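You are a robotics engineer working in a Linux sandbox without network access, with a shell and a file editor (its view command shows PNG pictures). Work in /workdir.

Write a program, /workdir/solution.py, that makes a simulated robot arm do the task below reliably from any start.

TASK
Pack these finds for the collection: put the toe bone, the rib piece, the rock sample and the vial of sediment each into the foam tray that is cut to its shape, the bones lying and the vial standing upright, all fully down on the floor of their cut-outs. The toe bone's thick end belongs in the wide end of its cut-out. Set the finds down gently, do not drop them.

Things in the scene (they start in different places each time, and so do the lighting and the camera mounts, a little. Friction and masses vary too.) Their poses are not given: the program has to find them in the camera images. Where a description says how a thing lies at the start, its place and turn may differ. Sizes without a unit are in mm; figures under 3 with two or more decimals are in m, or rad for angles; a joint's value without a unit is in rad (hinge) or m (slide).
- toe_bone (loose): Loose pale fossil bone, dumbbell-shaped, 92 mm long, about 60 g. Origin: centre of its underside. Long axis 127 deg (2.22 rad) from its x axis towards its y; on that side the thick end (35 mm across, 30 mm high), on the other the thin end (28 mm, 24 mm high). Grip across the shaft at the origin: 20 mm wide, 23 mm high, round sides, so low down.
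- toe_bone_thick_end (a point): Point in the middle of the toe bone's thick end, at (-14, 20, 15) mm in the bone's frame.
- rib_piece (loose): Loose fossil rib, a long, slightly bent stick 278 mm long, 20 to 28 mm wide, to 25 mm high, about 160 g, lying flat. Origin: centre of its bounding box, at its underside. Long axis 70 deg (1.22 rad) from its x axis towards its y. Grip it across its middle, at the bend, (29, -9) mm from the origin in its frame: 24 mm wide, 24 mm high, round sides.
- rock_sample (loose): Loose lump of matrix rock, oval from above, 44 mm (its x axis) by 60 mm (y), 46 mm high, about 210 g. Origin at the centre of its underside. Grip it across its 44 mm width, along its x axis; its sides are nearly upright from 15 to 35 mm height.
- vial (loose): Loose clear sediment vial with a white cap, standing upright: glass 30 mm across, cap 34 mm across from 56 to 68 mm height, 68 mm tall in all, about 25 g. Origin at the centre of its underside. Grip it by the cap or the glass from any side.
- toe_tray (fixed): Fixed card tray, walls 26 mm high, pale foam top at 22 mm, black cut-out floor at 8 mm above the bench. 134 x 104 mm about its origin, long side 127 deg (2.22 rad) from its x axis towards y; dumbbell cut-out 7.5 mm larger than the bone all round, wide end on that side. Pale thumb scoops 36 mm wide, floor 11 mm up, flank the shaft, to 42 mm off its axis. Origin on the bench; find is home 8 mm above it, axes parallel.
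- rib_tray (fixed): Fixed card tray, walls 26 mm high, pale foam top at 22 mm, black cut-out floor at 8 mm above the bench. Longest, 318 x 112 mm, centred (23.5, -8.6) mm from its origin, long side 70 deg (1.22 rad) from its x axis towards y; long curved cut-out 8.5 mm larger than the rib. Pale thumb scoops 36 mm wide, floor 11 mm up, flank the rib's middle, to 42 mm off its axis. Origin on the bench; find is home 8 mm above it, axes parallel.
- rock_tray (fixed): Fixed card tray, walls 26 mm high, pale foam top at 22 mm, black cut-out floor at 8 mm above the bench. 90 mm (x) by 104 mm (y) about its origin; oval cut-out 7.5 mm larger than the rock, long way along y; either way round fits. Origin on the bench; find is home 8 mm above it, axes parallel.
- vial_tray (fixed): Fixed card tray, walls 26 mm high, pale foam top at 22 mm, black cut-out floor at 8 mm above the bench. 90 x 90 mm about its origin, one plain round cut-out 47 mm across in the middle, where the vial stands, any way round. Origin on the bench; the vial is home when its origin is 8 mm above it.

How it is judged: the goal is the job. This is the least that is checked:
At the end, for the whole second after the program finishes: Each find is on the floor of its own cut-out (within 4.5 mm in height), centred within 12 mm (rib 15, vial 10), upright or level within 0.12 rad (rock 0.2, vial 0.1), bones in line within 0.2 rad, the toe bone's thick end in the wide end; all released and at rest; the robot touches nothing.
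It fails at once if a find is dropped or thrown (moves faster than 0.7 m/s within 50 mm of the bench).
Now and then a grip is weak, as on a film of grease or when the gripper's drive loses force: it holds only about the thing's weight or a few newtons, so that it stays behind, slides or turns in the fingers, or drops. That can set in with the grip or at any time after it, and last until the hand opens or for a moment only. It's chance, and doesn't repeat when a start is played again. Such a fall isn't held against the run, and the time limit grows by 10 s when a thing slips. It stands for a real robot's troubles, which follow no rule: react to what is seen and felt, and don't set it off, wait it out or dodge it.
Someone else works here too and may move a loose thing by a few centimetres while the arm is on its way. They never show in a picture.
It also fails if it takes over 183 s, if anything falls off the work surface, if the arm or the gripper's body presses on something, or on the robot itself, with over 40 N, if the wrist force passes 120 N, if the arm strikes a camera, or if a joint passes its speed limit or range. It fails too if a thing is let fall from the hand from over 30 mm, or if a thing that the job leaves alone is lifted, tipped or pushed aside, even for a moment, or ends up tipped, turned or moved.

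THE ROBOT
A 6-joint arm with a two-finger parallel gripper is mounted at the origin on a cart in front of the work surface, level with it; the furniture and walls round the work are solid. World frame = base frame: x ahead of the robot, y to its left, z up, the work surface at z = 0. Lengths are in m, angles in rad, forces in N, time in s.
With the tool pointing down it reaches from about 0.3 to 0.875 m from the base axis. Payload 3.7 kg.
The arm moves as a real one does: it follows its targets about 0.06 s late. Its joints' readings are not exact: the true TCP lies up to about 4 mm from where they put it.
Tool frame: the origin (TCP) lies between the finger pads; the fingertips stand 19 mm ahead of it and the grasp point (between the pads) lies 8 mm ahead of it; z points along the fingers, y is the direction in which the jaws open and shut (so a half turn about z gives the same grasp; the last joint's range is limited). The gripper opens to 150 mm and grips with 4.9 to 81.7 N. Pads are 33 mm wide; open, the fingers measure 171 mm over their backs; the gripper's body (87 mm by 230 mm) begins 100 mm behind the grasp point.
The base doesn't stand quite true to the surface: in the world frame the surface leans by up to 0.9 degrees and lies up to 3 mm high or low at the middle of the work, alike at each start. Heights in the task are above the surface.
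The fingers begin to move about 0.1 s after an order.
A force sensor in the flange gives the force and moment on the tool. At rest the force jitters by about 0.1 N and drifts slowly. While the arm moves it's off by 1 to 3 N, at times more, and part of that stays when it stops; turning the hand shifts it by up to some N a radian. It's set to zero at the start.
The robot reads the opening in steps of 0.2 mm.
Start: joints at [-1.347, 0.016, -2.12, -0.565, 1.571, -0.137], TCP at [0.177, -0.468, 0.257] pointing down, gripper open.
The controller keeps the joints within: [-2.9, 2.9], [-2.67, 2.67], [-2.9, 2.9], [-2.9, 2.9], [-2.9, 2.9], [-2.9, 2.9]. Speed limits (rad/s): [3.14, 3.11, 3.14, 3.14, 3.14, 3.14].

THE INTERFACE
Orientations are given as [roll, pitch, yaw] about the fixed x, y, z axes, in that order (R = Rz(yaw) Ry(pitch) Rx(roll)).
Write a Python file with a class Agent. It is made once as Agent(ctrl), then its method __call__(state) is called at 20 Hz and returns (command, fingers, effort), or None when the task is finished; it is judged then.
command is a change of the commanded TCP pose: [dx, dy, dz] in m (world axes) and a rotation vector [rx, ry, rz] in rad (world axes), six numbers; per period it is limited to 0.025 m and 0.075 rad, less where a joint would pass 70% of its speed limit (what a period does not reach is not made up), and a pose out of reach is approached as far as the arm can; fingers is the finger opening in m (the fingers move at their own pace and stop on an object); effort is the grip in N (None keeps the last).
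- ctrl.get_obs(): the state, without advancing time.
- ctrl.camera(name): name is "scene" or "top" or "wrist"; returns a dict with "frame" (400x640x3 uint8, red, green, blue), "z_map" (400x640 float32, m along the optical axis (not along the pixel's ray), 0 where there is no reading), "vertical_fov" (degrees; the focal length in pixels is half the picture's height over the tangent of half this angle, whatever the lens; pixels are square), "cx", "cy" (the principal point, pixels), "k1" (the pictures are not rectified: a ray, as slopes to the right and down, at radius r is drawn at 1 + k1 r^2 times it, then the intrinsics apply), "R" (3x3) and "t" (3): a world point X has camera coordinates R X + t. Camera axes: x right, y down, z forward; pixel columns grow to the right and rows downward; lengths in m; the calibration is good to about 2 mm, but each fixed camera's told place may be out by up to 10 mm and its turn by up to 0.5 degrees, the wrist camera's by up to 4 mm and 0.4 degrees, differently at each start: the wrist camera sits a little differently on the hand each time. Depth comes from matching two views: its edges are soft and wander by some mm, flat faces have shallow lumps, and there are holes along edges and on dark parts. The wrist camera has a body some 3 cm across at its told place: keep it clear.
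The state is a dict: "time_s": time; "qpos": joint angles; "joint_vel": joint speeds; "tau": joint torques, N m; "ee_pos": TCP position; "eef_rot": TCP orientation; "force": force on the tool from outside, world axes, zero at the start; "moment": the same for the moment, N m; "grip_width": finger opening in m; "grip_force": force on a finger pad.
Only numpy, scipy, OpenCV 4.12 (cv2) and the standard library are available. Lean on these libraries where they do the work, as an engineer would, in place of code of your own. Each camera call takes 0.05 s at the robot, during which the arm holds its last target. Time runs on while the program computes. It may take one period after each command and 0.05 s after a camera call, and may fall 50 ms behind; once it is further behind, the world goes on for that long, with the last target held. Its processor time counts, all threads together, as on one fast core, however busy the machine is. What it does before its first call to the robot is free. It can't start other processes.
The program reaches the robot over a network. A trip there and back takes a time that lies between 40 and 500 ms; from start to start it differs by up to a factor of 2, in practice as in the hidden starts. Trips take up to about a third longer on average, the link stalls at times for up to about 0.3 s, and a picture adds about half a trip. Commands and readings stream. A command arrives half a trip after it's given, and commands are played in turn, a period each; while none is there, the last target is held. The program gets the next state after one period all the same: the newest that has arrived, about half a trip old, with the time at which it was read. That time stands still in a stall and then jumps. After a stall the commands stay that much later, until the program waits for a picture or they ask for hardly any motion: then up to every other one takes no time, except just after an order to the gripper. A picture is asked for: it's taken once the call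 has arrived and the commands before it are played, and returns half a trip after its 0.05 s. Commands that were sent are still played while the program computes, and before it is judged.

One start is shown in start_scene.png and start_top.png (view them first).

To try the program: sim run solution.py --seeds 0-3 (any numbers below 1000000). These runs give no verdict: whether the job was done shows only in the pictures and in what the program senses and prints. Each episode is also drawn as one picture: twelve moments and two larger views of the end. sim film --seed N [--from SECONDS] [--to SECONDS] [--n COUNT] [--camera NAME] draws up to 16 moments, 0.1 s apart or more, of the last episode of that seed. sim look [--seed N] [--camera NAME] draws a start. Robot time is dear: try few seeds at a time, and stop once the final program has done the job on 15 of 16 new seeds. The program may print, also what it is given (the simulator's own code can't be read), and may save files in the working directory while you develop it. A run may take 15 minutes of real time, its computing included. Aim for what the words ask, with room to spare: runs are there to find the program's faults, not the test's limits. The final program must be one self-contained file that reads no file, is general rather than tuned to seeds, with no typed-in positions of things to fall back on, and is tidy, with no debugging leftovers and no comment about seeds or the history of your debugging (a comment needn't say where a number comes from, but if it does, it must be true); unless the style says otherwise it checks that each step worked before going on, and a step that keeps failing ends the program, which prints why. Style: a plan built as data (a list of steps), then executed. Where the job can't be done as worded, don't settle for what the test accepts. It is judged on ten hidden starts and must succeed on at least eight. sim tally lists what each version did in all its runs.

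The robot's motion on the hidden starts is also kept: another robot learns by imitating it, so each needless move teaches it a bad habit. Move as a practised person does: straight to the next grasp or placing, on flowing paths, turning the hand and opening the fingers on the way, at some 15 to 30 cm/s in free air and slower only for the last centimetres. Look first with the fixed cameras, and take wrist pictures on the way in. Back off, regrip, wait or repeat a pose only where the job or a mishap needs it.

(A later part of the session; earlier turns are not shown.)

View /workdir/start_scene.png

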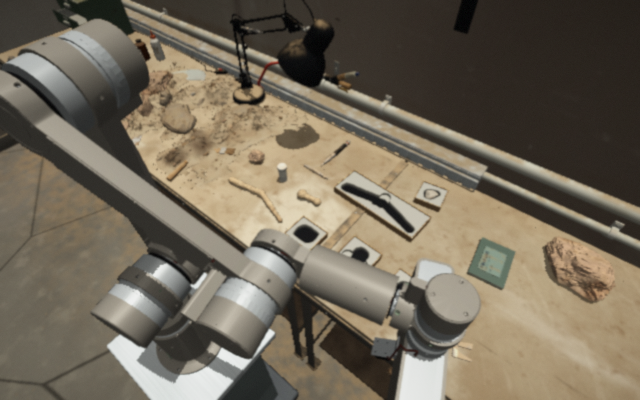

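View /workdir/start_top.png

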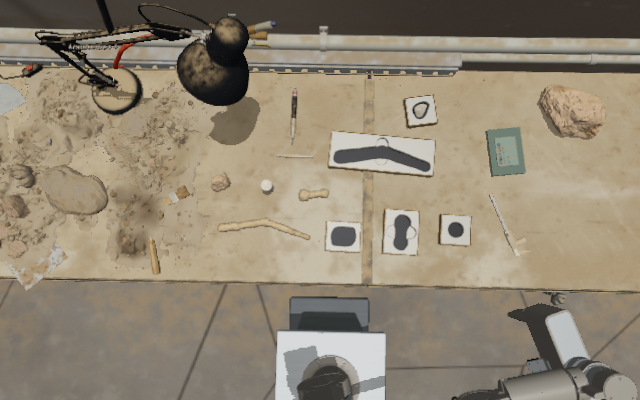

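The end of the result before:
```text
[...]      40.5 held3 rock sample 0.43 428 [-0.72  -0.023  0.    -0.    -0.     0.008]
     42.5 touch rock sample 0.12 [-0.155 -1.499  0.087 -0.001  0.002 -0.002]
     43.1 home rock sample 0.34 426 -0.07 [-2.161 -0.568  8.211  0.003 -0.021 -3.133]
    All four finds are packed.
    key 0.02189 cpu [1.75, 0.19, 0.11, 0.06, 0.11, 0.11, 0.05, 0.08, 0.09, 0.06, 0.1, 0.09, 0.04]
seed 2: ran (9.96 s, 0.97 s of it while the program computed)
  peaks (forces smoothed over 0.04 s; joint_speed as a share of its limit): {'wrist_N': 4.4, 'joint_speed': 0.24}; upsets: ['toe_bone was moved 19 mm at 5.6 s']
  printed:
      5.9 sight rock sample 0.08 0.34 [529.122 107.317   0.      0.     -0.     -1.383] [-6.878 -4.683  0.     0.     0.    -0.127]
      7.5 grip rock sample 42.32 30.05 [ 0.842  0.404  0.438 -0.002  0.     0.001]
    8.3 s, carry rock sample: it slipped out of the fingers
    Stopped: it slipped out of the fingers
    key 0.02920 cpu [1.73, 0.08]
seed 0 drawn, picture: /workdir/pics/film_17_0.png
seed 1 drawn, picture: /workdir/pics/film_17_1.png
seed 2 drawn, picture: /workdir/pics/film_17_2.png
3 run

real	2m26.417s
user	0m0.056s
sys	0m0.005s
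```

```bash
cd /workdir; sim film --seed 2 --from 6.9 --to 8.4 --n 12 --camera wrist; cat > lg.py <<'E'
import sys,pickle,numpy as np
np.set_printoptions(suppress=True, linewidth=200, precision=2)
sh,L=pickle.load(open('data/r_%s.pkl'%sys.argv[1],'rb'))
for s,q,c in L:
    if float(sys.argv[2])<s['time_s']<float(sys.argv[3]): print('%.2f'%s['time_s'],s['ee_pos']*1000,q[[2,6]],'w %.1f g %.1f'%(s['grip_width']*1000,s['grip_force']),s['force'],s['moment'])
E
python3 lg.py 0.02920 6.8 8.4;python3 lg.py 0.02499 7.2 8.6
```

View /workdir/pics/film_17_1.png

```text
picture: /workdir/pics/part_0_2.png
6.85 [530.24 108.45  57.42] [35.52 62.  ] w 62.5 g 0.0 [-2.97  2.12  1.09] [ 0.02 -0.03  0.03]
6.90 [529.88 108.39  52.1 ] [35.5 62. ] w 62.3 g 0.0 [-4.03  1.99  0.35] [ 0.01 -0.01  0.04]
6.94 [529.59 108.35  48.13] [35.5  0. ] w 62.1 g 0.0 [-3.39  2.63  0.49] [ 0.   -0.02  0.03]
6.99 [529.36 108.24  44.2 ] [35.5  0. ] w 62.1 g 0.0 [-3.67  1.57  0.33] [ 0.01 -0.03  0.05]
7.03 [529.26 108.17  42.14] [35.5  0. ] w 62.1 g 0.0 [-3.53  2.66 -0.18] [ 0.04 -0.02  0.04]
7.08 [529.17 108.08  39.92] [35.5  0. ] w 62.1 g 0.0 [-3.61  2.19 -0.47] [ 0.02 -0.02  0.04]
7.12 [529.27 108.01  38.74] [35.5  0. ] w 62.1 g 0.0 [-3.52  2.2   0.2 ] [ 0.02 -0.03  0.04]
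7.19 [529.56 107.96  38.16] [35.5  0. ] w 62.1 g 0.0 [-3.68  2.22  0.5 ] [ 0.01 -0.04  0.04]
7.24 [529.71 107.93  38.07] [35.5  0. ] w 62.1 g 0.0 [-4.13  2.08  0.58] [ 0.02 -0.02  0.04]
7.29 [529.81 107.91  38.16] [35.5  0. ] w 62.1 g 0.0 [-4.36  2.18  0.7 ] [ 0.02 -0.01  0.04]
7.34 [529.82 107.89  38.17] [35.5  0. ] w 62.1 g 0.0 [-4.68  2.36  0.33] [ 0.01 -0.03  0.04]
7.36 [529.83 107.87  38.17] [35.5  0. ] w 62.1 g 0.0 [-4.35  2.41  0.55] [ 0.03 -0.02  0.03]
7.39 [529.79 107.85  38.15] [35.5  0. ] w 61.8 g 0.0 [-4.52  2.39  0.61] [ 0.01 -0.02  0.04]
7.44 [529.75 107.84  38.12] [35.5  0. ] w 57.1 g 0.0 [-4.32  2.26  0.64] [ 0.03 -0.02  0.04]
7.49 [529.73 107.82  38.11] [35.5  0. ] w 49.7 g 0.0 [-4.34  2.42  0.69] [ 0.03 -0.01  0.04]
7.54 [529.73 107.81  38.12] [35.66  0.  ] w 42.3 g 30.0 [-3.02  2.89 -1.62] [ 0.09 -0.12  0.04]
7.65 [529.66 107.79  38.07] [36.44  0.  ] w 42.1 g 29.5 [-4.15  2.25 -0.4 ] [ 0.04 -0.1   0.04]
7.69 [529.66 107.79  38.08] [38.44  0.  ] w 42.1 g 29.5 [-4.28  2.42 -0.06] [ 0.04 -0.1   0.04]
7.73 [529.66 107.79  38.09] [42.12  0.  ] w 42.1 g 30.2 [-5.01  2.2   3.77] [-0.02  0.1   0.03]
7.78 [529.72 107.77  38.13] [47.43  0.  ] w 42.7 g 6.6 [-5.24  2.16  1.17] [-0.02  0.16  0.05]
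7.85 [529.68 107.77  38.06] [53.86  0.  ] w 43.0 g 4.8 [-4.65  2.39  1.17] [-0.01  0.04  0.04]
7.90 [529.69 107.76  38.02] [60.61  0.  ] w 43.0 g 4.7 [-4.5   2.38  0.93] [ 0.02 -0.07  0.05]
7.95 [529.67 107.76  37.97] [66.87  0.  ] w 43.0 g 4.7 [-3.9   2.45  1.28] [ 0.05 -0.12  0.05]
8.00 [529.67 107.75  37.96] [72.13  0.  ] w 43.0 g 4.7 [-3.5   2.24  1.04] [ 0.03 -0.13  0.05]
8.03 [529.67 107.74  37.94] [76.39  0.  ] w 43.0 g 4.7 [-3.6   2.35  1.18] [ 0.03 -0.14  0.05]
8.07 [529.64 107.75  37.97] [79.9  0. ] w 43.0 g 4.7 [-3.59  2.56  0.98] [ 0.06 -0.21  0.05]
8.12 [529.18 107.53  38.26] [82.92  0.  ] w 43.0 g 4.7 [-3.11  2.78  0.3 ] [ 0.09 -0.18  0.05]
8.18 [528.66 106.69  40.62] [85.55  0.  ] w 41.7 g 4.7 [-2.53  2.52  1.16] [ 0.14 -0.27  0.03]
8.23 [528.25 104.83  45.01] [87.78  0.  ] w 38.4 g 4.9 [-2.42  3.88  2.12] [ 0.19 -0.4   0.05]
8.28 [527.96 101.97  50.26] [87.78  0.  ] w 33.4 g 4.7 [-2.32  3.49  2.56] [ 0.18 -0.43  0.04]
7.24 [492.88 224.72  26.02] [25.  0.] w 42.1 g 0.0 [ 3.8  -1.22  0.07] [-0.04 -0.13  0.  ]
7.30 [492.88 224.74  26.02] [25.  0.] w 42.1 g 0.0 [ 3.67 -1.28  0.05] [-0.04 -0.11  0.01]
7.35 [492.86 224.74  26.01] [25.  0.] w 40.8 g 0.0 [ 3.87 -1.02  0.32] [-0.04 -0.11 -0.  ]
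7.40 [492.81 224.72  26.  ] [25.  0.] w 34.9 g 0.0 [ 3.67 -1.44  0.2 ] [-0.03 -0.11  0.01]
7.45 [492.78 224.75  25.98] [25.  0.] w 27.1 g 11.0 [ 2.58 -1.62  0.65] [-0.01  0.34  0.16]
7.49 [492.76 224.81  25.98] [25.16  0.  ] w 24.7 g 41.3 [ 3.93 -0.76 -0.02] [ 0.08 -0.16  0.  ]
7.54 [492.75 224.82  25.98] [25.95  0.  ] w 24.7 g 41.5 [ 4.02 -0.51  0.14] [ 0.09 -0.14 -0.01]
7.59 [492.75 224.81  25.98] [28.04  0.  ] w 24.7 g 41.5 [ 3.99 -1.1  -0.02] [ 0.07 -0.14 -0.01]
7.65 [492.74 224.81  25.97] [32.08  0.  ] w 24.7 g 41.5 [ 4.   -1.21  0.11] [ 0.07 -0.15 -0.01]
7.69 [492.75 224.81  25.98] [38.46  0.  ] w 24.7 g 41.5 [ 4.33 -0.86 -0.04] [ 0.08 -0.14 -0.01]
7.74 [492.72 224.83  25.97] [47.04  0.  ] w 24.7 g 41.5 [ 3.95 -1.06  0.06] [ 0.07 -0.15 -0.02]
7.79 [492.75 224.81  25.98] [57.13  0.  ] w 24.7 g 41.5 [ 4.04 -1.04 -0.24] [ 0.07 -0.14  0.  ]
7.80 [492.74 224.82  25.97] [67.62  0.  ] w 24.7 g 41.5 [ 4.16 -0.95 -0.05] [ 0.08 -0.13  0.  ]
7.84 [492.75 224.81  26.01] [77.31  0.  ] w 24.7 g 41.5 [ 4.37 -1.08 -0.32] [ 0.06 -0.19  0.  ]
7.91 [491.93 224.52  26.49] [85.35  0.  ] w 24.7 g 41.5 [ 3.94 -0.54 -2.47] [ 0.05 -0.13 -0.01]
8.00 [490.93 222.8   32.38] [91.39  0.  ] w 24.7 g 41.5 [ 2.57 -1.05 -3.6 ] [ 0.06 -0.07 -0.02]
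8.03 [491.   221.61  36.66] [95.49  0.  ] w 24.7 g 41.5 [ 3.02 -1.5  -4.33] [ 0.05 -0.05  0.  ]
8.09 [492.19 218.71  46.84] [98.04  0.  ] w 24.7 g 41.5 [ 2.4  -0.07 -2.78] [ 0.06 -0.02 -0.01]
8.14 [494.4  215.23  57.66] [99.58  0.  ] w 24.7 g 41.5 [ 1.37 -1.   -2.72] [ 0.07 -0.03 -0.  ]
8.19 [497.55 210.72  69.12] [100.56   0.  ] w 24.7 g 41.5 [ 2.1   0.9  -1.56] [ 0.06 -0.04 -0.01]
8.23 [500.68 206.2   78.19] [101.28   0.  ] w 24.7 g 41.5 [ 1.96 -0.09 -0.28] [ 0.06 -0.03 -0.01]
8.28 [504.79 199.88  87.41] [101.91   0.  ] w 24.7 g 41.5 [ 2.56  0.31 -1.48] [ 0.09 -0.02  0.  ]
8.35 [510.25 190.31  95.87] [102.48   0.  ] w 24.7 g 41.5 [-0.06 -1.27 -0.04] [ 0.07 -0.   -0.01]
8.40 [514.18 182.54  99.42] [103.   0.] w 24.7 g 41.5 [ 0.52 -0.06  0.14] [ 0.07  0.02 -0.01]
8.45 [517.89 174.53 101.13] [103.48   0.  ] w 24.7 g 41.5 [-1.31  0.37 -0.83] [0.05 0.02 0.01]
8.50 [521.48 166.47 101.76] [103.92   0.  ] w 24.7 g 41.5 [-0.56  0.96 -1.78] [0.05 0.05 0.01]
8.53 [523.87 161.11 102.03] [104.32   0.  ] w 24.7 g 41.5 [-0.97  1.83 -2.89] [0.07 0.08 0.03]
```

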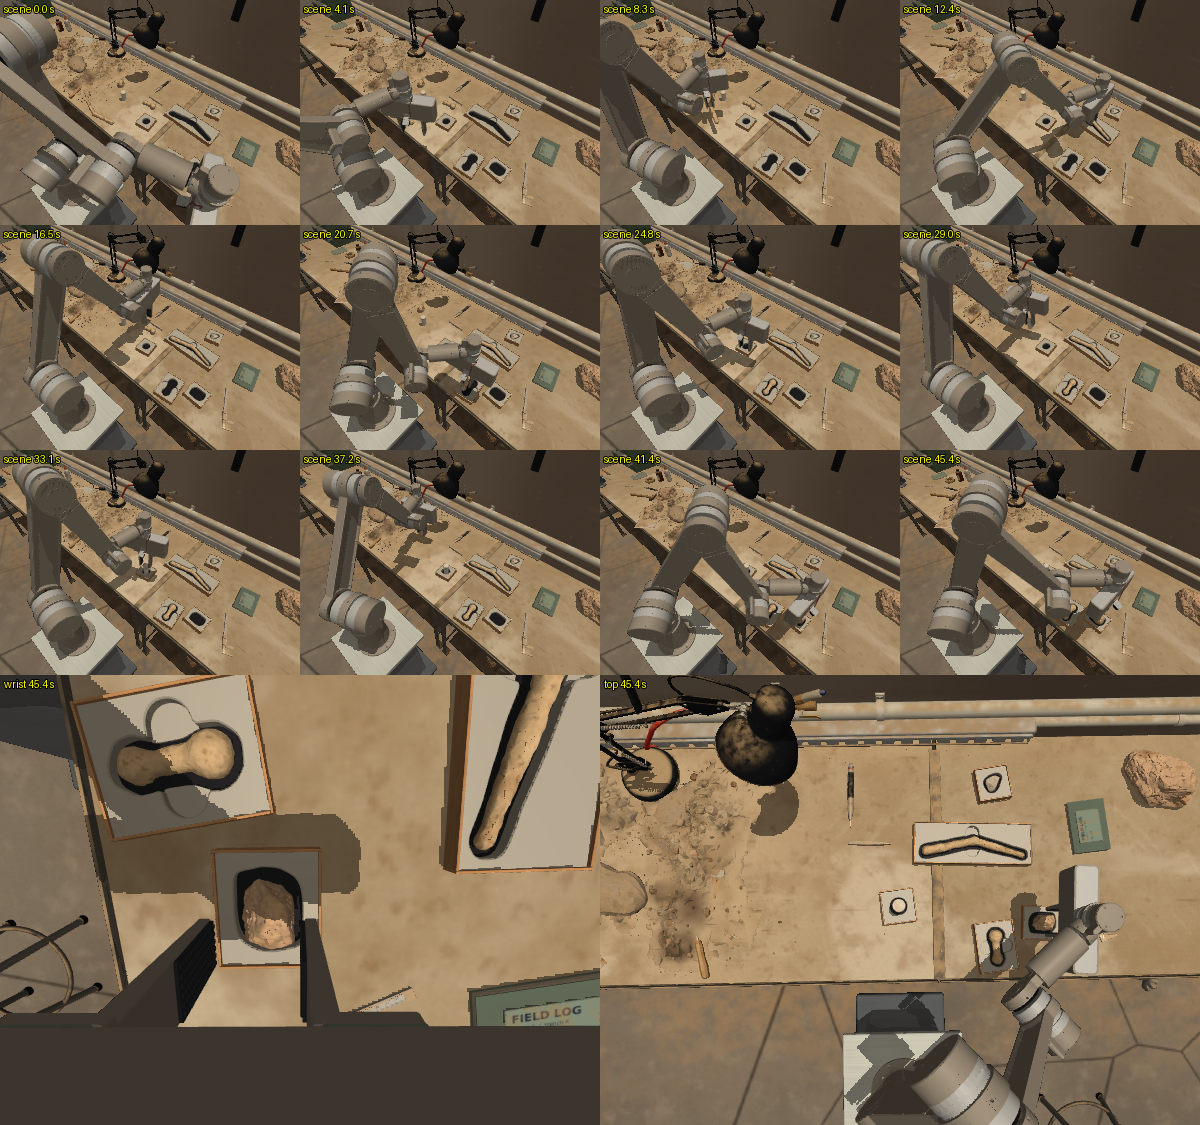

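```bash
cd /workdir; cat > ed.py <<'E'
s=open('solution.py').read()
def rep(a,b):
    global s
    assert s.count(a)==1,(s.count(a),a); s=s.replace(a,b)
def between(a,b,new):
    global s
    i=s.index(a); j=s.index(b,i) if b else len(s); s=s[:i]+new+s[j:]
def save(): open('solution.py','w').write(s)
E
cat > e1.py <<'E'
from ed import *
rep('''MAX_MISHAPS = 5 ''','''MAX_LEAN = 1.15                                             # of the hand, in standing a find up
MAX_MISHAPS = 6 ''')
between('# Plan view of the gripper','class Mishap','''# Plan view of the gripper's body and the wrist camera, and points round them and the wrist.
BODY_OUTLINE = [(x, y) for x in (-45, 0, 30) for y in (-115, -60, 0, 60, 115)]
HAND_OUTLINE = np.array(BODY_OUTLINE + [(93, -24), (85, -40), (85, -8)], float)
WRIST = np.array([0.0, 0.0, 300.0])
HAND_POINTS = np.array([(x, y, 92) for x, y in BODY_OUTLINE] + [(x, y, 187) for x, y in HAND_OUTLINE]
                       + [WRIST + (x, y, 40) for x in (-40, 40) for y in (-40, 40)])


''')
between('def match(','def circle','''def match(heights, relief, size, yaws, near=None, within=0.0):
    """Best level pose of a relief in a height map, and the share of it left unexplained."""
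    half = int((np.hypot(*size[:2]) / 2 + 10) / CELL)
    side = 2 * half + 1
    start, window = np.zeros(2, int), np.pad(heights, half)
    if near is not None:
        start, stop = np.array(cells(near - within)), np.array(cells(near + within)) + side
        window = window[start[0]:stop[0], start[1]:stop[1]]
    upright = relief(CELL * (np.indices((side, side)).reshape(2, -1).T - half)).reshape(side, side).astype(np.float32)

    def best_spot(image, template, border):
        mask = cv2.dilate((template > 2).astype(np.float32), None, iterations=border)
        cost, _, spot, _ = cv2.minMaxLoc(cv2.matchTemplate(image, template, cv2.TM_SQDIFF, mask=mask))
        return cost / np.sum(template ** 2), spot[::-1]

    templates = {yaw: cv2.warpAffine(upright, cv2.getRotationMatrix2D((half, half), np.degrees(yaw), 1), (side, side))
                 for yaw in yaws}
    small = cv2.pyrDown(window)
    rough = sorted((*best_spot(small, cv2.pyrDown(template), 1), yaw) for yaw, template in templates.items())
    fine = []
    for _, spot, yaw in rough[:6]:
        i, j = np.maximum(2 * np.array(spot) - 3, 0)
        cost, spot = best_spot(window[i:i + side + 6, j:j + side + 6], templates[yaw], 2)
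        fine.append((cost, tuple(start + (i, j) + spot), yaw))
    cost, spot, yaw = min(fine)
    return pose(*(MAP_CORNER + CELL * np.array(spot)), yaw=yaw), cost


''')
rep("[heading(guess)], guess[:2, 3], 30)","heading(guess) + np.array([-0.08, 0, 0.08]), guess[:2, 3], 30)")
rep('np.zeros(3), loss="soft_l1", max_nfev=12)','np.zeros(3), loss="soft_l1", x_scale=4, max_nfev=15)')
between('def fit_find(','def finger_offset','''Fit = namedtuple("Fit", "pose error support")


def fit_find(find, points, guess, free=range(6), gates=(10, 4), count=400):
    """Fit a find to the points near it by changing the `free` ones of its six coordinates.

    The error is those points' mean distance from it, the support the area seen of it.
    """
    free = [k for k in free if not (find.is_round and k == 5)]
    middle = pose(z=find.size[2] / 2)
    scale = np.r_[1, 1, 1, 2 / find.size[[1, 0, 0]]]

    def moved(x):
        change = np.zeros(6)
        change[free] = x
        T = pose(*(change * scale))
        T[:3, 3] += middle[:3, 3] - T[:3, :3] @ middle[:3, 3]
        return guess @ T

    points = points[np.linalg.norm(points - guess[:3, 3], axis=1) < find.size.max() + 30]
    for gate in gates:
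        near = thin(points[find.distance(unapply(guess, points)) < gate], count)
        if len(near) < 80:
            return Fit(guess, np.inf, 0.0)
        guess = moved(least_squares(lambda x: np.r_[find.distance(unapply(moved(x), near)), 0.2 * x],
                                    np.zeros(len(free)), loss="soft_l1", x_scale=5, max_nfev=15, ftol=1e-3).x)
    on_it = points[np.abs(find.distance(unapply(guess, points))) < 1.5]
    return Fit(guess, np.abs(find.distance(unapply(guess, near))).mean(), CELL ** 2 * len(set(zip(*cells(on_it)))))


def attitudes(find, blob):
    """Poses from which to fit a find to a blob of points, however it may lie."""
    centre = blob.mean(axis=0)
    axis = np.linalg.svd(blob - centre, full_matrices=False)[2][0]
    along = (blob - centre) @ axis
    centre = centre + axis * (along.min() + along.max()) / 2 - (0, 0, find.width / 3)
    lying = [pose(*centre, 0, -np.arcsin(a[2]), np.arctan2(a[1], a[0])) for a in (axis, -axis)]
    if find.is_bone:
        hidden = max(0.0, find.size[0] - np.ptp(along)) / 2
        poses = [T @ pose(x) for T in lying for x in (-hidden, 0, hidden)]
    elif find.is_round:
        poses = [T @ pose(pitch=pitch) for T in lying for pitch in (0.7, np.pi / 2)]
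        poses.append(pose(*centre[:2], blob[:, 2].max() - find.size[2] / 2))
    else:
        poses = [lying[0] @ pose(0, 0, 0, roll, pitch, yaw) for yaw in circle(8)
                 for roll, pitch in [(roll, 0) for roll in circle(4)] + [(0, np.pi / 2), (0, -np.pi / 2)]]
    return [T @ pose(*-find.skin.mean(axis=0)) for T in poses]


def blobs(points, near):
    """Groups of points that hang together, the nearest first."""
    labels = ndimage.label(height_map(points) > 0, np.ones((3, 3)))[0][cells(points)]
    groups = [points[labels == k] for k in np.flatnonzero(np.bincount(labels) > 60)]
    return sorted(groups, key=lambda blob: np.linalg.norm(blob[:, :2].mean(axis=0) - near))


def could_be(find, blob):
    length = max(cv2.minAreaRect(blob[:, :2].astype(np.float32))[1])
    return 0.4 * find.size[0] < length < find.size.max() + 30 and blob[:, 2].max() > 17


def hunt(find, points, near):
    """The pose of a find that lies any way among these points, or None."""
    for blob in blobs(points, near):
        if could_be(find, blob):
            fits = [fit_find(find, blob, T, gates=(np.inf,), count=120) for T in attitudes(find, blob)]
            best = min(fits, key=lambda fit: fit.error + 0.05 * tilt(fit.pose))
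            final = fit_find(find, points, best.pose)
            if max(best.error, final.error) < 1.3 and final.support > 0.35 * find.area:
                return final.pose
    return None


''')
rep('''        self.skin = np''','''        self.area = np.count_nonzero(self.top)
        self.skin = np''')
rep('''    def tray_height(self''','''    def is_toppled(self, place):
        return not self.is_bone and tilt(place) > 0.3

    def is_home(self, place, tray):
        x, y, z, roll, pitch, yaw = coords(np.linalg.inv(tray) @ place)
        return (np.hypot(x, y) < 8 and abs(z - FLOOR) < 3 and np.hypot(roll, pitch) < 0.1
                and (not self.is_bone or abs(yaw) < 0.15))

    def tray_height(self''')
rep("width=20, effort=30","width=24, effort=30")
rep("grip=(0, 0, 16.5), width=44","grip=(0, 0, 15.5), width=43")
rep('''        grid = np.c_[MAP_CORNER + CELL * np.indices(MAP_SHAPE).reshape(2, -1).T, np.zeros(heights.size)]
''','''        self.offset = None          # from the top camera's idea of a place to the wrist camera's
        grid = np.c_[MAP_CORNER + CELL * np.indices(MAP_SHAPE).reshape(2, -1).T, np.zeros(heights.size)]
        in_reach = np.linalg.norm(grid, axis=1).reshape(MAP_SHAPE) < 780
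        self.workspace = ndimage.binary_erosion(ndimage.binary_closing(heights != 0, iterations=3), iterations=6)
        self.workspace &= in_reach
''')
rep("circle(count // 2, np.pi))","circle(max(20, count // 2), np.pi))")
between('    def skyline(','    def body_room','''    def update_tray(self, find, tray):
        """Take a tray's pose from the wrist camera. The first one corrects the whole layout."""
        if self.offset is None:
            self.offset = (tray - self.trays[find])[:2, 3]
            for poses in (self.trays, self.places):
                poses.update({other: pose(*self.offset) @ T for other, T in poses.items()})
            self.clutter, self.room, self.workspace = (
                ndimage.shift(layer, self.offset / CELL, order=0, mode="nearest")
                for layer in (self.clutter, self.room, self.workspace))
        self.trays[find] = tray

    def unexplained(self, points, find, tolerance):
        """The points that lie on neither the bench, a tray nor another find."""
        points = points[points[:, 2] > tolerance + 3]
        for other, tray in self.trays.items():
            p = unapply(tray, points)
            rim = other.rim_distance(p)
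            top = np.select([rim > tolerance, rim > -2 * tolerance, other.foam_distance(p) < tolerance],
                            [0, WALL, FOAM], SCOOP_FLOOR)
            points = points[p[:, 2] > top + tolerance]
            if other is not find:
                points = points[other.distance(unapply(self.places[other], points)) > tolerance]
        return points

    def skyline(self, held, leeway=20.0):
        """Height map of what a move has to clear, with twice the leeway round the loose finds."""
        loose = np.zeros_like(self.clutter)
        for find, place in self.places.items():
            if find is not held:
                skin = apply(place, find.skin)
                np.maximum.at(loose, cells(skin), skin[:, 2])
        return np.maximum(widen(self.clutter, leeway), widen(loose, 2 * leeway))

    def admits(self, q, skyline):
        """Whether the hand, which may lean, has room at these coordinates and the arm can put it there."""
        hand = pose(*q[:6])
        points, wrist = apply(hand, HAND_POINTS), apply(hand, WRIST)
        return (310 < np.hypot(*wrist[:2]) < 820 and abs(wrist_turn(wrist, q[5])) < WRIST_RANGE - 0.3 * tilt(hand)
                and self.room[cells(points)].min() > 20 and np.all(points[:, 2] > skyline[cells(points)] + 10))

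''')
rep('''def match(''','''def widen(layer, radius):
    side = 2 * int(radius / CELL) + 1
    return cv2.dilate(layer, cv2.getStructuringElement(cv2.MORPH_ELLIPSE, (side, side)))


def match(''')
rep('''def build_plan(layout, finds, hand):
    """Steps that pack the finds, in the order and with the hand turns that take the least time."""
''','''def build_plan(layout, finds, hand, first):
    """Steps that pack the finds, in the order and with the hand turns that take the least time."""
    if first in finds and first.is_toppled(layout.places[first]):
        return [Step("approach", first, hand[5]), Step("grasp", first), Step("set_down", first), Step("replan", first)]
''')
rep('''        partial = [(0.0''','''        if first in order[1:]:
            continue
        partial = [(0.0''')
rep('''def arch(''','''def level_grasp(find, place, yaw):
    """Hand coordinates for a find's usual grip, the nearer way round to a yaw."""
    q = coords(place @ find.grip)
    turn = yaw - q[5] if find.is_round else np.pi * round((yaw - q[5]) / np.pi)
    return coords(place @ find.grip @ pose(yaw=turn), yaw), find.width


def righting_grasp(layout, find, place, yaw):
    """Hand coordinates for a toppled find: the hand leans towards its top, to lean back in standing it up."""
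    bearing = np.arctan2(place[1, 2], place[0, 2])
    centre = apply(place, np.array([0, 0, find.size[2] - 22]))
    across = unapply(pose(*centre, yaw=bearing), apply(place, find.skin))[:, 1]
    skyline = layout.skyline(find, 8)
    for lean in np.linspace(min(0.75, tilt(place) / 2), np.clip(tilt(place) - MAX_LEAN - 0.1, 0, 0.35), 5):
        hand = pose(*centre, 0, lean, bearing) @ pose(0, (across.min() + across.max()) / 2, TIP - 7)
        options = [coords(hand @ pose(yaw=turn), yaw) + 2 * np.pi * k * np.eye(6)[5]
                   for turn in (0, np.pi) for k in (-1, 0, 1)]
        for q in sorted(options, key=lambda q: abs(q[5] - yaw)):
            if layout.admits(q, skyline):
                return q, np.ptp(across)
    raise Mishap("there is no room for the hand to stand it up")


def fit_fingers(q, width, obstacles):
    """A grasp with the opening that lets the fingers furthest down, and as high as they have to stay."""
    hand = pose(*q)
    x, y, z = unapply(hand, obstacles).T
    options = []
    for opening in width + np.array([18, 12, 8]):
        under = (np.abs(x) < PAD_HALF) & (np.abs(np.abs(y) - (opening + FINGER) / 2) < FINGER / 2 + 1.5)
        lowest = apply(hand, fingertips(opening))[:, 2].min()
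        highest = np.sort(np.r_[np.full(5, -np.inf), z[under]])[-5]
        options.append((round(max(0.0, highest + TIP + 1.5, (3 - lowest) / hand[2, 2])), opening))
    lift, opening = min(options, key=lambda option: option[0])
    return np.r_[coords(hand @ pose(z=lift), q[5]), opening]


def free_spot(layout, view, find, in_hand, q):
    """Hand coordinates that set the held find down, as upright as can be, on the nearest clear bench."""
    x, y, up = in_hand[:3, 2]
    if find.is_bone:
        roll = pitch = 0.0
        height = find.size[2] / 2 - apply(in_hand, np.r_[find.grip[:2, 3], find.size[2] / 2])[2]
    else:
        roll, pitch = np.clip(np.arcsin(y), -0.3, 0.3), np.clip(-np.arctan2(x, up), -MAX_LEAN, MAX_LEAN)
        height = -apply(pose(roll=roll, pitch=pitch) @ in_hand, find.skin)[:, 2].min()
    tips = fingertips(find.width + 25)
    height = max(height, 1.5 - apply(pose(roll=roll, pitch=pitch), tips)[:, 2].min())
    load = np.vstack([apply(in_hand, find.skin[:100]), tips])

    seen = view.surface(-5, WALL)
    seen = seen[find.distance(unapply(view.hand @ in_hand, seen)) > 8]
    skyline = layout.skyline(find, 8)
    taken = ~layout.workspace | (widen(skyline, 8) > 8) | (widen(cv2.medianBlur(height_map(seen), 3), 12) > 2.2)
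    spots = q[:2] + 12.0 * np.mgrid[-30:31, -30:31].reshape(2, -1).T
    options = []
    for turn in 0.4 * np.arange(-7, 8):
        goal = np.r_[0, 0, height, roll, pitch, q[5] + turn]
        clear = spots[~taken[cells(spots[:, None] + apply(pose(*goal), load)[:, :2])].any(axis=1)]
        costs = np.linalg.norm(clear - q[:2], axis=1) / CRUISE + abs(turn) / TURN_RATE
        options += [(cost, *spot, *goal[2:]) for cost, spot in zip(costs, clear)]
    for _, *goal in sorted(options):
        if layout.admits(goal, skyline):
            return np.r_[goal, q[6]]
    raise Mishap("there is no clear place to set it down", "set_down")


def arch(''')
rep('''np.linalg.norm(steps[:, 3:6], axis=1) / TURN_RATE)''','''np.linalg.norm(steps[:, 3:6], axis=1) / TURN_RATE * (1 + np.abs(knots[1:, 4])))''')
between('class Agent:',None,'''class Agent:
    def __init__(self, ctrl):
        self.ctrl = ctrl
        self.finds = make_finds()
        self.packed = set()
        self.plan = [Step("survey"), Step("replan")]
        self.state, self.stale = None, 0
        self.bench = np.eye(4)      # the bench frame in the world
        self.mount = self.told_mount = None
        self.layout = None
        self.q = self.rest = None   # commanded x, y, z, roll, pitch, yaw and opening: now and at the start
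        self.effort = 20.0
        self.in_hand, self.held_width = None, 0.0
        self.mishaps = Counter()
        self.program = self.run()

    def __call__(self, state):
        self.stale = self.stale + 1 if self.state and state["time_s"] == self.state["time_s"] else 0
        self.state = state
        return next(self.program, None)

    def run(self):
        while self.plan:
            step = self.plan.pop(0)
            try:
                yield from getattr(self, step.action)(step) or ()
            except Mishap as mishap:
                subject = f" ({step.find.name})" if step.find else ""
                print(f"{self.state['time_s']:.1f} s, {step.action}{subject}: {mishap}")
                self.mishaps[step.find] += 1
                if step.find is None or self.mishaps[step.find] > MAX_MISHAPS:
                    print(f"Stopped, as {step.action}{subject} does not succeed.")
                    return
                self.plan = [Step(action, step.find, self.q[5]) for action in (*mishap.remedy, "replan")]
        print("All four finds are packed.")

    # Sensing

    def hand(self):
        """The hand's pose as the joints report it."""
        tool = pose(*(1000 * np.asarray(self.state["ee_pos"])), *self.state["eef_rot"])
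        return np.linalg.inv(self.bench) @ tool @ pose(roll=np.pi)

    def opening(self):
        return 1000 * self.state["grip_width"]

    def look(self):
        """Take a wrist picture. The bench frame's height and the hand's coordinates are reset by it."""
        shot = self.ctrl.camera("wrist")
        self.state = self.ctrl.get_obs()
        hand = camera_pose(shot) @ np.linalg.inv(self.told_mount)
        view = View(shot, np.linalg.inv(self.bench) @ hand @ self.mount).level()
        self.bench = self.bench @ pose(z=view.bench_z(self.q))
        view.hand = np.linalg.inv(self.bench) @ hand
        self.q[:6] = coords(self.hand(), self.q[5])
        return view

    def off_fingers(self, view, low, high, max_slope=1.7):
        """The surface in a wrist view that is not the hand's own."""
        points = view.surface(low, high, max_slope)
        x, y, z = unapply(view.hand, points).T
        behind_pad = np.abs(y) - self.opening() / 2
        on_finger = (np.abs(x) < PAD_HALF + 4) & (z > -TIP - 4) & (behind_pad > -2) & (behind_pad < FINGER + 5)
        return points[~on_finger & (z < 70)]

    def locate(self, view, find):
        """The pose of a loose find in a wrist view, or None."""
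        guess = self.layout.places[find]
        points = self.off_fingers(view, 6, 110)
        yaws = heading(guess) + circle(1 if find.is_round else int(np.clip(find.size[0] / 3, 24, 60)))
        place, cost = match(height_map(view.surface(-5, 80, 4)), find.height, find.size, yaws, guess[:2, 3], 80)
        fit = fit_find(find, points, place, free=(0, 1, 5))
        if fit.error < 0.75 and fit.support > 0.35 * find.area:
            return fit.pose
        for other in self.finds:
            tray = fit_tray(view, other, self.layout.trays[other])
            if tray is not None:
                self.layout.update_tray(other, tray)
        return hunt(find, self.layout.unexplained(points, find, 3), guess[:2, 3])

    def locate_in_hand(self, view, find):
        """Update the held find's pose in the hand; tells whether it was recognised."""
        points = self.off_fingers(view, min(WALL + 6, view.hand[2, 3] - TIP), 250)
        fit = fit_find(find, points, view.hand @ self.in_hand)
        if fit.error > 0.7 or fit.support < 0.3 * find.area:
            slips = [pose(z=-12 - slide, pitch=pitch) @ pose(z=12)
                     for slide in (0, 15) for pitch in (0, -0.2, 0.2, -0.5, 0.5, -1, 1)]
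            fit = max((fit_find(find, points, view.hand @ slip @ self.in_hand, count=150) for slip in slips),
                      key=lambda fit: fit.support / (0.5 + fit.error))
        if fit.error > 1.3:
            return False
        self.in_hand = np.linalg.inv(view.hand) @ fit.pose
        return True

    def grip_is_weak(self, find):
        return self.state["grip_force"] < 0.4 * find.effort or abs(self.opening() - self.held_width) > 3

    def grip_is_lost(self):
        return self.opening() < self.held_width - 10

    def check_held(self, find):
        """If the find has left the fingers, note where, and doubt the finds it may have hit."""
        if self.grip_is_lost():
            last = self.hand() @ self.in_hand
            self.layout.places[find] = pose(*last[:2, 3], yaw=heading(last))
            self.packed -= {other for other in self.packed if np.linalg.norm(
                (self.layout.places[other] - last)[:2, 3]) < (find.size[0] + other.size[1]) / 2 + 50}
            raise Mishap("it slipped out of the fingers")

    # Moving

    def command(self, q):
        before, after = self.bench @ pose(*self.q[:6]), self.bench @ pose(*q[:6])
        self.q = q.copy()
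        turn = Rotation.from_matrix(after[:3, :3] @ before[:3, :3].T).as_rotvec()
        return np.r_[(after - before)[:3, 3] / 1000, turn], q[6] / 1000, self.effort

    def move(self, legs, until=lambda: False):
        """Follow the legs; tells whether `until` cut the move short."""
        velocity = np.zeros(7)
        for q in trajectory(self.q, legs):
            if until():
                for share in (0.8, 0.55, 0.3, 0.1, 0):
                    yield self.command(self.q + share * velocity)
                return True
            velocity = q - self.q
            yield self.command(q)
        return False

    def feel_down(self, legs, until=lambda: False):
        """Follow the legs down until something pushes back; gives the hand's height there, or None.

        On the last, straight stretch the arm's sideways tracking error is trimmed out.
        """
        forces, sent, trim = [self.state["force"][2]], [], np.zeros(7)
        for q in trajectory(self.q, legs):
            while self.stale > 1 and self.q[2] - q[2] < 2:
                yield self.command(self.q)
            place = self.hand()[:3, 3]
            forces.append(self.state["force"][2])
            creeping = self.q[2] - q[2] < 0.3 and place[2] - q[2] < 6
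            if forces[-1] - np.median(forces[-12:]) > (2.5 if creeping else 7) or until():
                yield self.command(raised(self.q, np.clip(place[2] - self.q[2] - 0.3, 0, 12)))
                return place[2]
            if sent and place[2] < sent[0][2]:
                error = place - min(sent, key=lambda target: abs(target[2] - place[2]))
                trim[:2] += 0.3 * (np.clip(-error[:2], -2.5, 2.5) - trim[:2])
            if np.linalg.norm((q - legs[-1][0])[:2]) < 0.1:
                sent.append((q + trim)[:3])
            yield self.command(q + trim)
        return None

    def touch_down(self, find, goal):
        """Lower the held find, ever more slowly, until it stands; tells how far above the goal that was."""
        stages = [(26, 120), (16, 45), (10, 20), (1, 10 if find.is_bone else 18), (-3.5, 3)]
        legs = [(raised(goal, height), speed) for height, speed in stages if goal[2] + height < self.q[2]]
        height = yield from self.feel_down(legs or [(goal, 3)], self.grip_is_lost)
        self.check_held(find)
        return (self.q[2] if height is None else height) - goal[2]

    def open_fingers(self, opening):
        self.effort = 10.0
        for _ in range(5):
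            yield self.command(np.r_[self.q[:6], opening])

    def travel(self, goal):
        """Go to a place with the hand empty."""
        yield from self.move(arch(self.layout.skyline(None), self.q, goal, fingertips(goal[6]), 18))

    # Steps

    def survey(self, step):
        """Find the bench's lean and the layout, and true the wrist camera on the fingers."""
        top, scene, wrist = (self.ctrl.camera(name) for name in ("top", "scene", "wrist"))
        a, b, _ = np.mean([View(shot, camera_pose(shot)).level().plane for shot in (top, scene)], axis=0)
        self.bench = pose(z=-a * (MAP_CORNER[0] + CELL * MAP_SHAPE[0] / 2), roll=b, pitch=-a)
        self.layout = Layout(View(top, np.linalg.inv(self.bench) @ camera_pose(top)).level(), self.finds)
        self.told_mount = np.linalg.inv(self.bench @ self.hand()) @ camera_pose(wrist)
        fingers = View(wrist, self.told_mount).surface(-TIP, 100, np.inf)
        self.mount = pose(*-finger_offset(fingers, self.opening())) @ self.told_mount
        self.q = np.r_[coords(self.hand()), self.opening()]
        self.rest = self.q.copy()

    def replan(self, step):
        left = [find for find in self.finds if find not in self.packed]
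        self.plan = build_plan(self.layout, left, self.q, step.find)

    def approach(self, step):
        """Bring the open hand over a find."""
        find, place = step.find, self.layout.places[step.find]
        x, y, _ = apply(place, np.r_[find.grip[:2, 3], find.size[2] / 2])
        height = max(LOOK_HEIGHT, apply(place, find.skin)[:, 2].max() + TIP + 28)
        opening = 110 if find.is_toppled(place) else find.width + 32
        yield from self.travel(np.array([x, y, height, 0, 0, step.yaw, opening]))

    def grasp(self, step):
        """See exactly where the find lies, go down and close on it."""
        find, expected = step.find, self.layout.places[step.find]
        view = self.look()
        place = self.locate(view, find)
        if place is None:
            raise Mishap("it is not where it was", "search")
        self.layout.places[find] = place
        if find.is_home(place, self.layout.trays[find]):
            self.packed.add(find)
            self.plan = [Step("replan")]
            return
        toppled = find.is_toppled(place)
        if toppled != find.is_toppled(expected) or np.linalg.norm((place - expected)[:2, 3]) > 90:
            raise Mishap("it lies otherwise than planned")
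        if toppled:
            goal, width = righting_grasp(self.layout, find, place, self.q[5])
        else:
            goal, width = level_grasp(find, place, self.q[5])
            turned_round = find.is_bone and abs(wrap(heading(place) - heading(expected))) > 1
            if turned_round or abs(wrist_turn(goal, goal[5])) > WRIST_RANGE + 0.15:
                raise Mishap("it is turned otherwise than planned")
        around = self.off_fingers(view, 2, 90, 4)
        goal = fit_fingers(goal, width, around[find.cutout_distance(unapply(place, around)) > -2])

        def back(distance):
            return np.r_[coords(pose(*goal[:6]) @ pose(z=distance), goal[5]), goal[6]]

        over = min(apply(place, find.skin)[:, 2].max() + TIP + 12, self.q[2] - 10) - goal[2]
        legs = [(back(over), CLIMB), (back(8), 110), (goal, 50)]
        if toppled or np.linalg.norm((goal - self.q)[:2]) > 30 or abs(goal[5] - self.q[5]) > 0.4:
            legs.insert(0, (back((self.q[2] - 8 - goal[2]) / np.cos(goal[4])), CLIMB))
        if (yield from self.feel_down(legs)) is not None:
            raise Mishap("the fingers met something on the way down")
        self.effort = find.effort
        for _ in range(35):
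            yield self.command(np.r_[self.q[:6], 0])
            if self.state["grip_force"] > 0.7 * find.effort and abs(self.opening() - width) < 6:
                self.in_hand, self.held_width = np.linalg.inv(self.hand()) @ place, self.opening()
                return
        yield from self.open_fingers(goal[6])
        raise Mishap("the fingers did not close firmly on it")

    def carry(self, step):
        """Bring the held find over its tray."""
        find = step.find
        x, y = (self.layout.trays[find] @ find.grip)[:2, 3]
        goal = np.array([x, y, find.tray_look, 0, 0, step.yaw, 0])
        legs = arch(self.layout.skyline(find), self.q, goal, apply(self.in_hand, find.skin), 18)

        def in_trouble():
            return self.grip_is_lost() or (self.grip_is_weak(find) and np.linalg.norm((goal - self.q)[:2]) > 60)

        if (yield from self.move(legs, in_trouble)):
            self.check_held(find)
            raise Mishap("the grip is weak", "set_down")

    def lower(self, step):
        """See the tray and how the find sits in the hand, and set it on the cut-out's floor."""
        find = step.find
        view = self.look()
        self.check_held(find)
        tray = fit_tray(view, find, self.layout.trays[find])
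        if tray is None:
            raise Mishap("the tray is not recognised", "lower", "release")
        self.layout.update_tray(find, tray)
        if not self.locate_in_hand(view, find):
            raise Mishap("it is not recognised in the hand", "set_down")
        yaw = heading(view.hand @ self.in_hand)
        if not find.is_round:
            yaw += wrap(heading(tray) - yaw, 2 * np.pi / find.turns)
        hand = pose(*tray[:2, 3], FLOOR, yaw=yaw) @ np.linalg.inv(self.in_hand)
        tips = unapply(tray, apply(hand, fingertips(self.opening())))
        sunk = (SCOOP_FLOOR if find.is_bone else FOAM) - tips[:, 2].min()
        # The scoops leave the fingers less play than the cut-out leaves a bone, so they decide.
        in_scoop = tips[find.cutout_distance(tips) >= find.cutout_distance(tips).max() - 4, 1]
        sides = np.isin(tips[:, 1] > find.grip[1, 3], in_scoop > find.grip[1, 3])
        astray = tips[sides, 0].mean() - find.grip[0, 3] if find.is_bone else 0.0
        if tilt(hand) > (0.2 if find.is_bone else 0.35) or abs(astray) > 4.5 or sunk > 2:
            raise Mishap("it has shifted in the fingers", "set_down")
        goal = np.r_[coords(pose(*(-astray * tray[:2, 0]), max(sunk, 0)) @ hand, self.q[5]), 0]
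        if (yield from self.touch_down(find, goal)) > 3.5:
            remedy = ["carry", "lower", "release"] if self.mishaps[find] % 2 == 0 else ["set_down"]
            raise Mishap("it stopped short of the floor", *remedy)

    def release(self, step):
        """Let go, and see that the find lies on the floor of its cut-out."""
        find, tray = step.find, self.layout.trays[step.find]
        yield from self.open_fingers(self.opening() + (7 if find.is_bone else 12))
        view = self.look()
        points = self.off_fingers(view, FLOOR + 8, 100)
        fit = fit_find(find, points[find.cutout_distance(unapply(tray, points)) < -3], view.hand @ self.in_hand)
        self.layout.places[find] = fit.pose
        if fit.error > 1.0 or not find.is_home(fit.pose, tray):
            raise Mishap("it does not lie right in its cut-out")
        self.packed.add(find)

    def set_down(self, step):
        """Put the held find on the bench, upright, for a fresh grip."""
        find = step.find
        view = self.look()
        self.check_held(find)
        self.locate_in_hand(view, find)
        goal = free_spot(self.layout, view, find, self.in_hand, self.q)
        if np.linalg.norm((goal - self.q)[:2]) > 5 or np.linalg.norm((goal - self.q)[3:6]) > 0.15:
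            load = np.vstack([apply(self.in_hand, find.skin), fingertips(self.opening())])
            yield from self.move(arch(self.layout.skyline(find), self.q, raised(goal, 20), load, 15), self.grip_is_lost)
            self.check_held(find)
        yield from self.touch_down(find, goal)
        place = self.hand() @ self.in_hand
        self.layout.places[find] = pose(*place[:2, 3], yaw=heading(place))
        yield from self.open_fingers(self.opening() + 16)

    def search(self, step):
        """Look for a lost find from higher up, then with the top camera, the arm out of its way."""
        find = step.find
        yield from self.travel(np.r_[self.q[:2], LOOK_HEIGHT + 70, 0, 0, self.q[5], 140])
        place = self.locate(self.look(), find)
        if place is None:
            yield from self.travel(self.rest)
            shot = self.ctrl.camera("top")
            offset = pose() if self.layout.offset is None else pose(*self.layout.offset)
            points = View(shot, offset @ np.linalg.inv(self.bench) @ camera_pose(shot)).level().surface(0, 100, np.inf)
            points = points[points[:, 2] > widen(self.layout.clutter, 4)[cells(points)] + 10]
            new = blobs(self.layout.unexplained(points, find, 6), self.layout.places[find][:2, 3])
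            place = next((pose(*blob[:, :2].mean(axis=0)) for blob in new if could_be(find, blob)), None)
        if place is None:
            raise Mishap("it is nowhere to be seen")
        self.layout.places[find] = place

    def withdraw(self, step):
        yield from self.move([(raised(self.q, max(0.0, LOOK_HEIGHT + 15 - self.q[2])), CLIMB)])
''')
rep('''        self.plane = np.zeros(3)

    ray_cache = {}
''','''        self.plane = np.zeros(3)
        self.hand = None            # the hand's pose, for a wrist picture
''')
rep('''whose pose is `eye`."""
''','''whose pose is `eye`."""

    ray_cache = {}
''')
rep("place, cost = match(height_map(view","place, _ = match(height_map(view")
save()
E
python3 e1.py; cat > devtail.py <<'E'

import pickle, time
np.set_printoptions(suppress=True, linewidth=200, precision=2)
Base = Agent
class Tap:
    def __init__(s, c): s.c = c; s.shots = []
    def get_obs(s): return s.c.get_obs()
    def camera(s, n):
        r = s.c.camera(n); s.shots.append((n, r, s.c.get_obs())); return r
_ff = fit_find; LAST = [None]
def fit_find(*a, **k):
    LAST[0] = r = _ff(*a, **k); return r
def fs(f): return 'err %.2f sup %.2f' % (LAST[0].error, LAST[0].support / f.area)
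class Agent(Base):
    def __init__(s, c):
        super().__init__(Tap(c)); s.log = []
    def note(s, k, f, *a):
        print('%5.1f' % s.state['time_s'], k, f.name[:4], *[np.round(x, 2) if isinstance(x, (float, np.floating)) else x for x in a])
    def locate(s, v, f):
        g = s.layout.places[f]; r = super().locate(v, f)
        s.note('see', f, fs(f), None if r is None else (coords(r)), None if r is None else (coords(r) - coords(g))[[0,1,5]]); return r
    def locate_in_hand(s, v, f):
        g = s.in_hand; r = super().locate_in_hand(v, f)
        s.note(' held', f, fs(f), coords(np.linalg.inv(g) @ s.in_hand), 'w', s.held_width, s.opening(), 'F', s.state['grip_force']); return r
    def touch_down(s, f, goal):
        r = yield from super().touch_down(f, goal)
        s.note(' touch', f, r, unapply(pose(*goal[:6]), s.hand()[:3, 3])[:2]); return r
    def release(s, st):
        try: yield from super().release(st)
        finally: s.note(' HOME', st.find, fs(st.find), coords(np.linalg.inv(s.layout.trays[st.find]) @ s.layout.places[st.find]))
    def __call__(s, st):
        t = time.process_time(); r = super().__call__(st)
        s.log.append((st, None if s.q is None else s.q.copy(), time.process_time() - t))
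        if r is None:
            k = '%.5f' % s.ctrl.shots[0][1]['t'][0]; print('key', k, 'cpu', [round(l[2], 2) for l in s.log if l[2] > .2])
            pickle.dump((s.ctrl.shots, s.log), open('/workdir/data/r_%s.pkl' % k, 'wb'))
        return r
E
sed -i 's/a.survey()/a.survey(None)/; s/a.finds,a.q)/a.finds,a.q,None)/' off.py; python3 off.py | cut -c1-80 && cat solution.py devtail.py > dev.py && time sim run dev.py --seeds 0,2,3,4
```

```text
1.8858418464660645
0 0.87 0.02 [0.11 0.15 0.12 0.12 0.09 0.06 0.07 0.21] [ 2.4   0.57 -1.25] [('rib
1 0.83 0.02 [0.1  0.11 0.12 0.21 0.12 0.1  0.07 0.21] [ 1.9  -3.43  0.32] [('rib
2 0.77 0.03 [0.12 0.11 0.1  0.13 0.12 0.08 0.09 0.23] [3.   0.22 1.27] [('roc', 
3 0.81 0.02 [0.12 0.09 0.09 0.16 0.11 0.11 0.09 0.13] [ 0.03 -0.54 -1.85] [('roc
4 0.76 0.03 [0.11 0.12 0.08 0.13 0.1  0.09 0.11 0.23] [-0.94 -0.39  0.66] [('rib
5 0.81 0.02 [0.09 0.08 0.13 0.16 0.12 0.08 0.08 0.2 ] [-2.68  0.36  2.29] [('roc
6 0.74 0.02 [0.1  0.1  0.11 0.17 0.11 0.12 0.1  0.25] [ 0.77  0.43 -0.9 ] [('rib
7 0.69 0.02 [0.13 0.08 0.08 0.14 0.15 0.09 0.1  0.24] [ 0.34 -1.58 -0.44] [('rib
8 0.79 0.02 [0.1  0.06 0.08 0.14 0.14 0.07 0.06 0.19] [ 0.98 -1.81 -0.52] [('rib
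9 0.54 0.01 [0.11 0.14 0.11 0.17 0.1  0.05 0.07 0.18] [ 0.18  1.03 -0.27] [('via
10 0.67 0.02 [0.11 0.11 0.09 0.11 0.11 0.07 0.1  0.17] [ 2.23 -3.03  0.85] [('to
11 0.78 0.02 [0.09 0.13 0.12 0.18 0.13 0.08 0.11 0.17] [3.44 0.73 3.14] [('via',
seed 0: ran (52.71 s, 1.14 s of it while the program computed)
  peaks (forces smoothed over 0.04 s; joint_speed as a share of its limit): {'wrist_N': 10.83, 'joint_speed': 0.51}
  printed:
      5.2 see rib  err 0.45 sup 0.78 [497.27 226.43   0.     0.    -0.    -1.67] [-6.73 -5.57  0.01]
     10.3  held rib  err 0.45 sup 0.66 [ 1.14 -0.25  0.04  0.01 -0.01 -0.04] w 24.74 24.74 F 40.94
     13.2  touch rib  -0.18 [-0.25 -0.21]
     13.8  HOME rib  err 0.43 sup 0.67 [-0.21 -0.51  8.    0.01  0.   -0.01]
     15.8 see rock err 0.37 sup 0.72 [593.48  98.99   0.     0.    -0.     2.2 ] [-0.15  0.29 -0.  ]
     19.7  held rock err 0.36 sup 0.78 [ 0.19 -0.38 -0.1   0.02 -0.01 -0.  ] w 42.75 42.53 F 29.98
     21.8  touch rock 0.14 [-0.1  -0.19]
     22.4  HOME rock err 0.37 sup 0.78 [ 0.03 -0.34  7.86  0.02 -0.01  0.01]
     25.2 see toe  err 0.42 sup 0.83 [603.63 178.54   0.     0.    -0.    -0.29] [-2.   -4.16 -0.01]
     29.1  held toe  err 0.39 sup 0.83 [ 4.74  0.25 -0.53  0.07  0.01  0.01] w 24.09 20.18 F 35.34
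    29.1 s, lower (toe bone): it has shifted in the fingers
     29.5  held toe  err 0.40 sup 0.83 [ 0.12  0.48  0.03  0.04 -0.   -0.  ] w 24.09 20.18 F 35.34
     33.0  touch toe  -0.04 [ 0.85 -0.08]
     34.4 see toe  err 0.44 sup 0.83 [461.95  59.62   0.     0.    -0.    -0.04] [-0.99 -1.22 -0.01]
     37.4  held toe  err 0.39 sup 0.84 [ 0.06 -1.12 -0.12 -0.02 -0.02  0.  ] w 25.17 24.96 F 27.55
     39.9  touch toe  0.1 [ 0.18 -0.09]
     40.5  HOME toe  err 0.36 sup 0.88 [ 0.27 -0.4   8.14 -0.03 -0.    0.  ]
     42.9 see vial err 0.39 sup 0.94 [663.5  240.65   0.     0.    -0.     0.  ] [-6.13 -2.05  0.  ]
     47.8  held vial err 0.19 sup 0.98 [-0.48 -0.02  0.46 -0.    0.   -0.  ] w 32.98 32.98 F 15.0
     49.7  touch vial 0.45 [ 0.33 -0.11]
     50.4  HOME vial err 0.20 sup 1.01 [ 0.18 -0.4   8.47  0.    0.   -0.21]
    All four finds are packed.
    key 0.02499 cpu [0.66, 0.42]
seed 2: stopped at 36.25 s: the arm or the gripper's body pressed on something with over 40 N (gripper body/arm wrist3 on desk_lamp_swivel_c6) (36.25 s, 1.06 s of it while the program computed)
  peaks (forces smoothed over 0.04 s; joint_speed as a share of its limit): {'wrist_N': 51.56, 'joint_speed': 0.27}; upsets: ['toe_bone was moved 19 mm at 5.4 s']
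  printed:
      5.7 see rock err 0.35 sup 0.70 [529.22 107.06   0.     0.    -0.    -1.39] [-6.78 -4.94 -0.14]
      9.6  held rock err 0.35 sup 0.65 [ 0.14  0.64 -0.05  0.01 -0.01 -0.  ] w 42.53 42.53 F 29.86
     11.7  touch rock 0.07 [ 0.08 -0.18]
     12.5  HOME rock err 0.35 sup 0.62 [-0.57 -0.88  7.99  0.01 -0.02 -3.14]
     15.7 see vial err 0.32 sup 0.94 [576.07 316.04   0.     0.    -0.     0.  ] [-5.09 -4.57  0.  ]
     20.1  held vial err 0.20 sup 0.99 [-1.32 -0.32  0.4   0.   -0.01  0.  ] w 32.98 32.98 F 15.0
     22.1  touch vial 0.37 [-0.19 -0.13]
     22.9  HOME vial err 0.21 sup 0.98 [ 0.03 -0.63  8.49  0.01  0.01 -1.41]
     25.4 see rib  err 0.44 sup 0.79 [524.59 240.76   0.     0.    -0.     2.65] [-4.56  0.15  0.03]
     29.9  held rib  err 0.45 sup 0.65 [ 0.4  -2.09 -0.04  0.01 -0.01 -0.05] w 24.74 24.74 F 42.36
     33.1  touch rib  -0.04 [-0.09 -0.32]
     33.9  HOME rib  err 0.46 sup 0.67 [ 0.77  0.03  7.95  0.02  0.   -0.01]
seed 3: ran (43.73 s, 0.5 s of it while the program computed)
  peaks (forces smoothed over 0.04 s; joint_speed as a share of its limit): {'wrist_N': 14.51, 'joint_speed': 0.29}; upsets: ['toe_bone was moved 25 mm at 3.9 s']
  printed:
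      5.6 see rock err 0.35 sup 0.58 [576.07 327.1    0.     0.    -0.    -1.78] [ 0.07  7.1  -3.04]
     10.1  held rock err 0.33 sup 0.66 [-0.41  0.54 -0.11  0.01 -0.   -0.02] w 42.53 42.53 F 29.9
     12.2  touch rock 0.0 [-0.03 -0.21]
     12.9  HOME rock err 0.34 sup 0.66 [-0.38 -1.08  7.97  0.02 -0.01 -3.14]
     15.6 see rib  err 0.48 sup 0.79 [470.99 220.43   0.     0.    -0.     1.59] [3.22 1.72 0.02]
     19.7  held rib  err 0.47 sup 0.66 [ 1.03 -1.78  0.03 -0.01 -0.   -0.04] w 25.82 24.74 F 41.08
     22.6  touch rib  -0.22 [ 0.24 -0.36]
     23.2  HOME rib  err 0.47 sup 0.69 [ 0.98 -0.35  8.08 -0.    0.   -0.  ]
     25.6 see toe  err 0.41 sup 0.85 [571.64 226.14   0.     0.    -0.     1.21] [-12.13  19.42  -0.16]
     29.4  held toe  err 0.38 sup 0.82 [ 0.16 -0.28 -0.04  0.   -0.02 -0.01] w 25.17 24.96 F 27.53
     31.9  touch toe  0.12 [ 0.26 -0.3 ]
     32.5  HOME toe  err 0.37 sup 0.89 [ 0.14 -0.73  8.15  0.01  0.    0.  ]
     34.2 see vial err 0.46 sup 0.94 [583.78  83.85   0.     0.    -0.     0.  ] [ 0.01 -6.86  0.  ]
     38.5  held vial err 0.20 sup 0.98 [-2.44 -1.05  0.32  0.01 -0.    0.  ] w 32.98 32.98 F 15.0
     40.7  touch vial 0.3 [ 0.31 -0.19]
     41.4  HOME vial err 0.21 sup 1.01 [-0.21 -0.33  8.31  0.   -0.   -1.62]
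    All four finds are packed.
    key 0.01484 cpu [0.91]
seed 4: ran (42.94 s, 0.56 s of it while the program computed)
  peaks (forces smoothed over 0.04 s; joint_speed as a share of its limit): {'wrist_N': 35.27, 'joint_speed': 0.27}
  printed:
      5.2 see rib  err 0.45 sup 0.74 [459.9  202.96   0.     0.    -0.     1.76] [  7.9  -13.04  -0.02]
      9.2  held rib  err 0.37 sup 0.53 [ 0.82 -0.36  0.05  0.05 -0.01 -0.04] w 24.96 24.74 F 41.22
     11.8  touch rib  0.83 [-0.17  0.42]
     12.5  HOME rib  err 0.38 sup 0.56 [ 0.62 -0.46  7.91  0.01 -0.   -0.01]
     14.2 see vial err 0.27 sup 0.91 [576.07  60.11   0.     0.    -0.     0.  ] [-0.08  3.82  0.  ]
     17.3  held vial err 0.20 sup 0.98 [-1.79  0.16  0.19  0.    0.02  0.  ] w 32.98 32.98 F 15.0
     19.3  touch vial 0.06 [0.26 0.24]
     19.9  HOME vial err 0.20 sup 1.01 [ 0.6  -1.23  8.21  0.    0.   -1.42]
     22.4 see rock err 0.39 sup 0.75 [566.7  349.25   0.     0.    -0.    -1.15] [-5.45  0.95  0.11]
     27.0  held rock err 0.33 sup 0.77 [ 0.64 -0.03 -0.53  0.03 -0.02  0.01] w 42.75 42.75 F 29.89
     28.9  touch rock 0.58 [-0.25 -0.06]
     29.5  HOME rock err 0.34 sup 0.74 [-0.06  0.56  7.83  0.02 -0.01 -3.13]
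     32.1 see toe  err 0.35 sup 0.83 [583.72 204.61   0.     0.    -0.     1.56] [-0.44  0.31 -0.08]
     37.0  held toe  err 0.35 sup 0.80 [-0.07  0.4  -0.64  0.04 -0.02 -0.01] w 25.61 25.61 F 27.52
     39.7  touch toe  -0.2 [0.02 0.41]
     40.5  HOME toe  err 0.36 sup 0.89 [ 0.13 -0.69  7.97  0.02  0.    0.01]
    All four finds are packed.
    key 0.02316 cpu [0.92]
seed 0 drawn, picture: /workdir/pics/film_21_0.png
seed 2 drawn, picture: /workdir/pics/film_21_2.png
seed 3 drawn, picture: /workdir/pics/film_21_3.png
seed 4 drawn, picture: /workdir/pics/film_21_4.png
4 run

real	2m35.296s
user	0m0.033s
sys	0m0.026s
```

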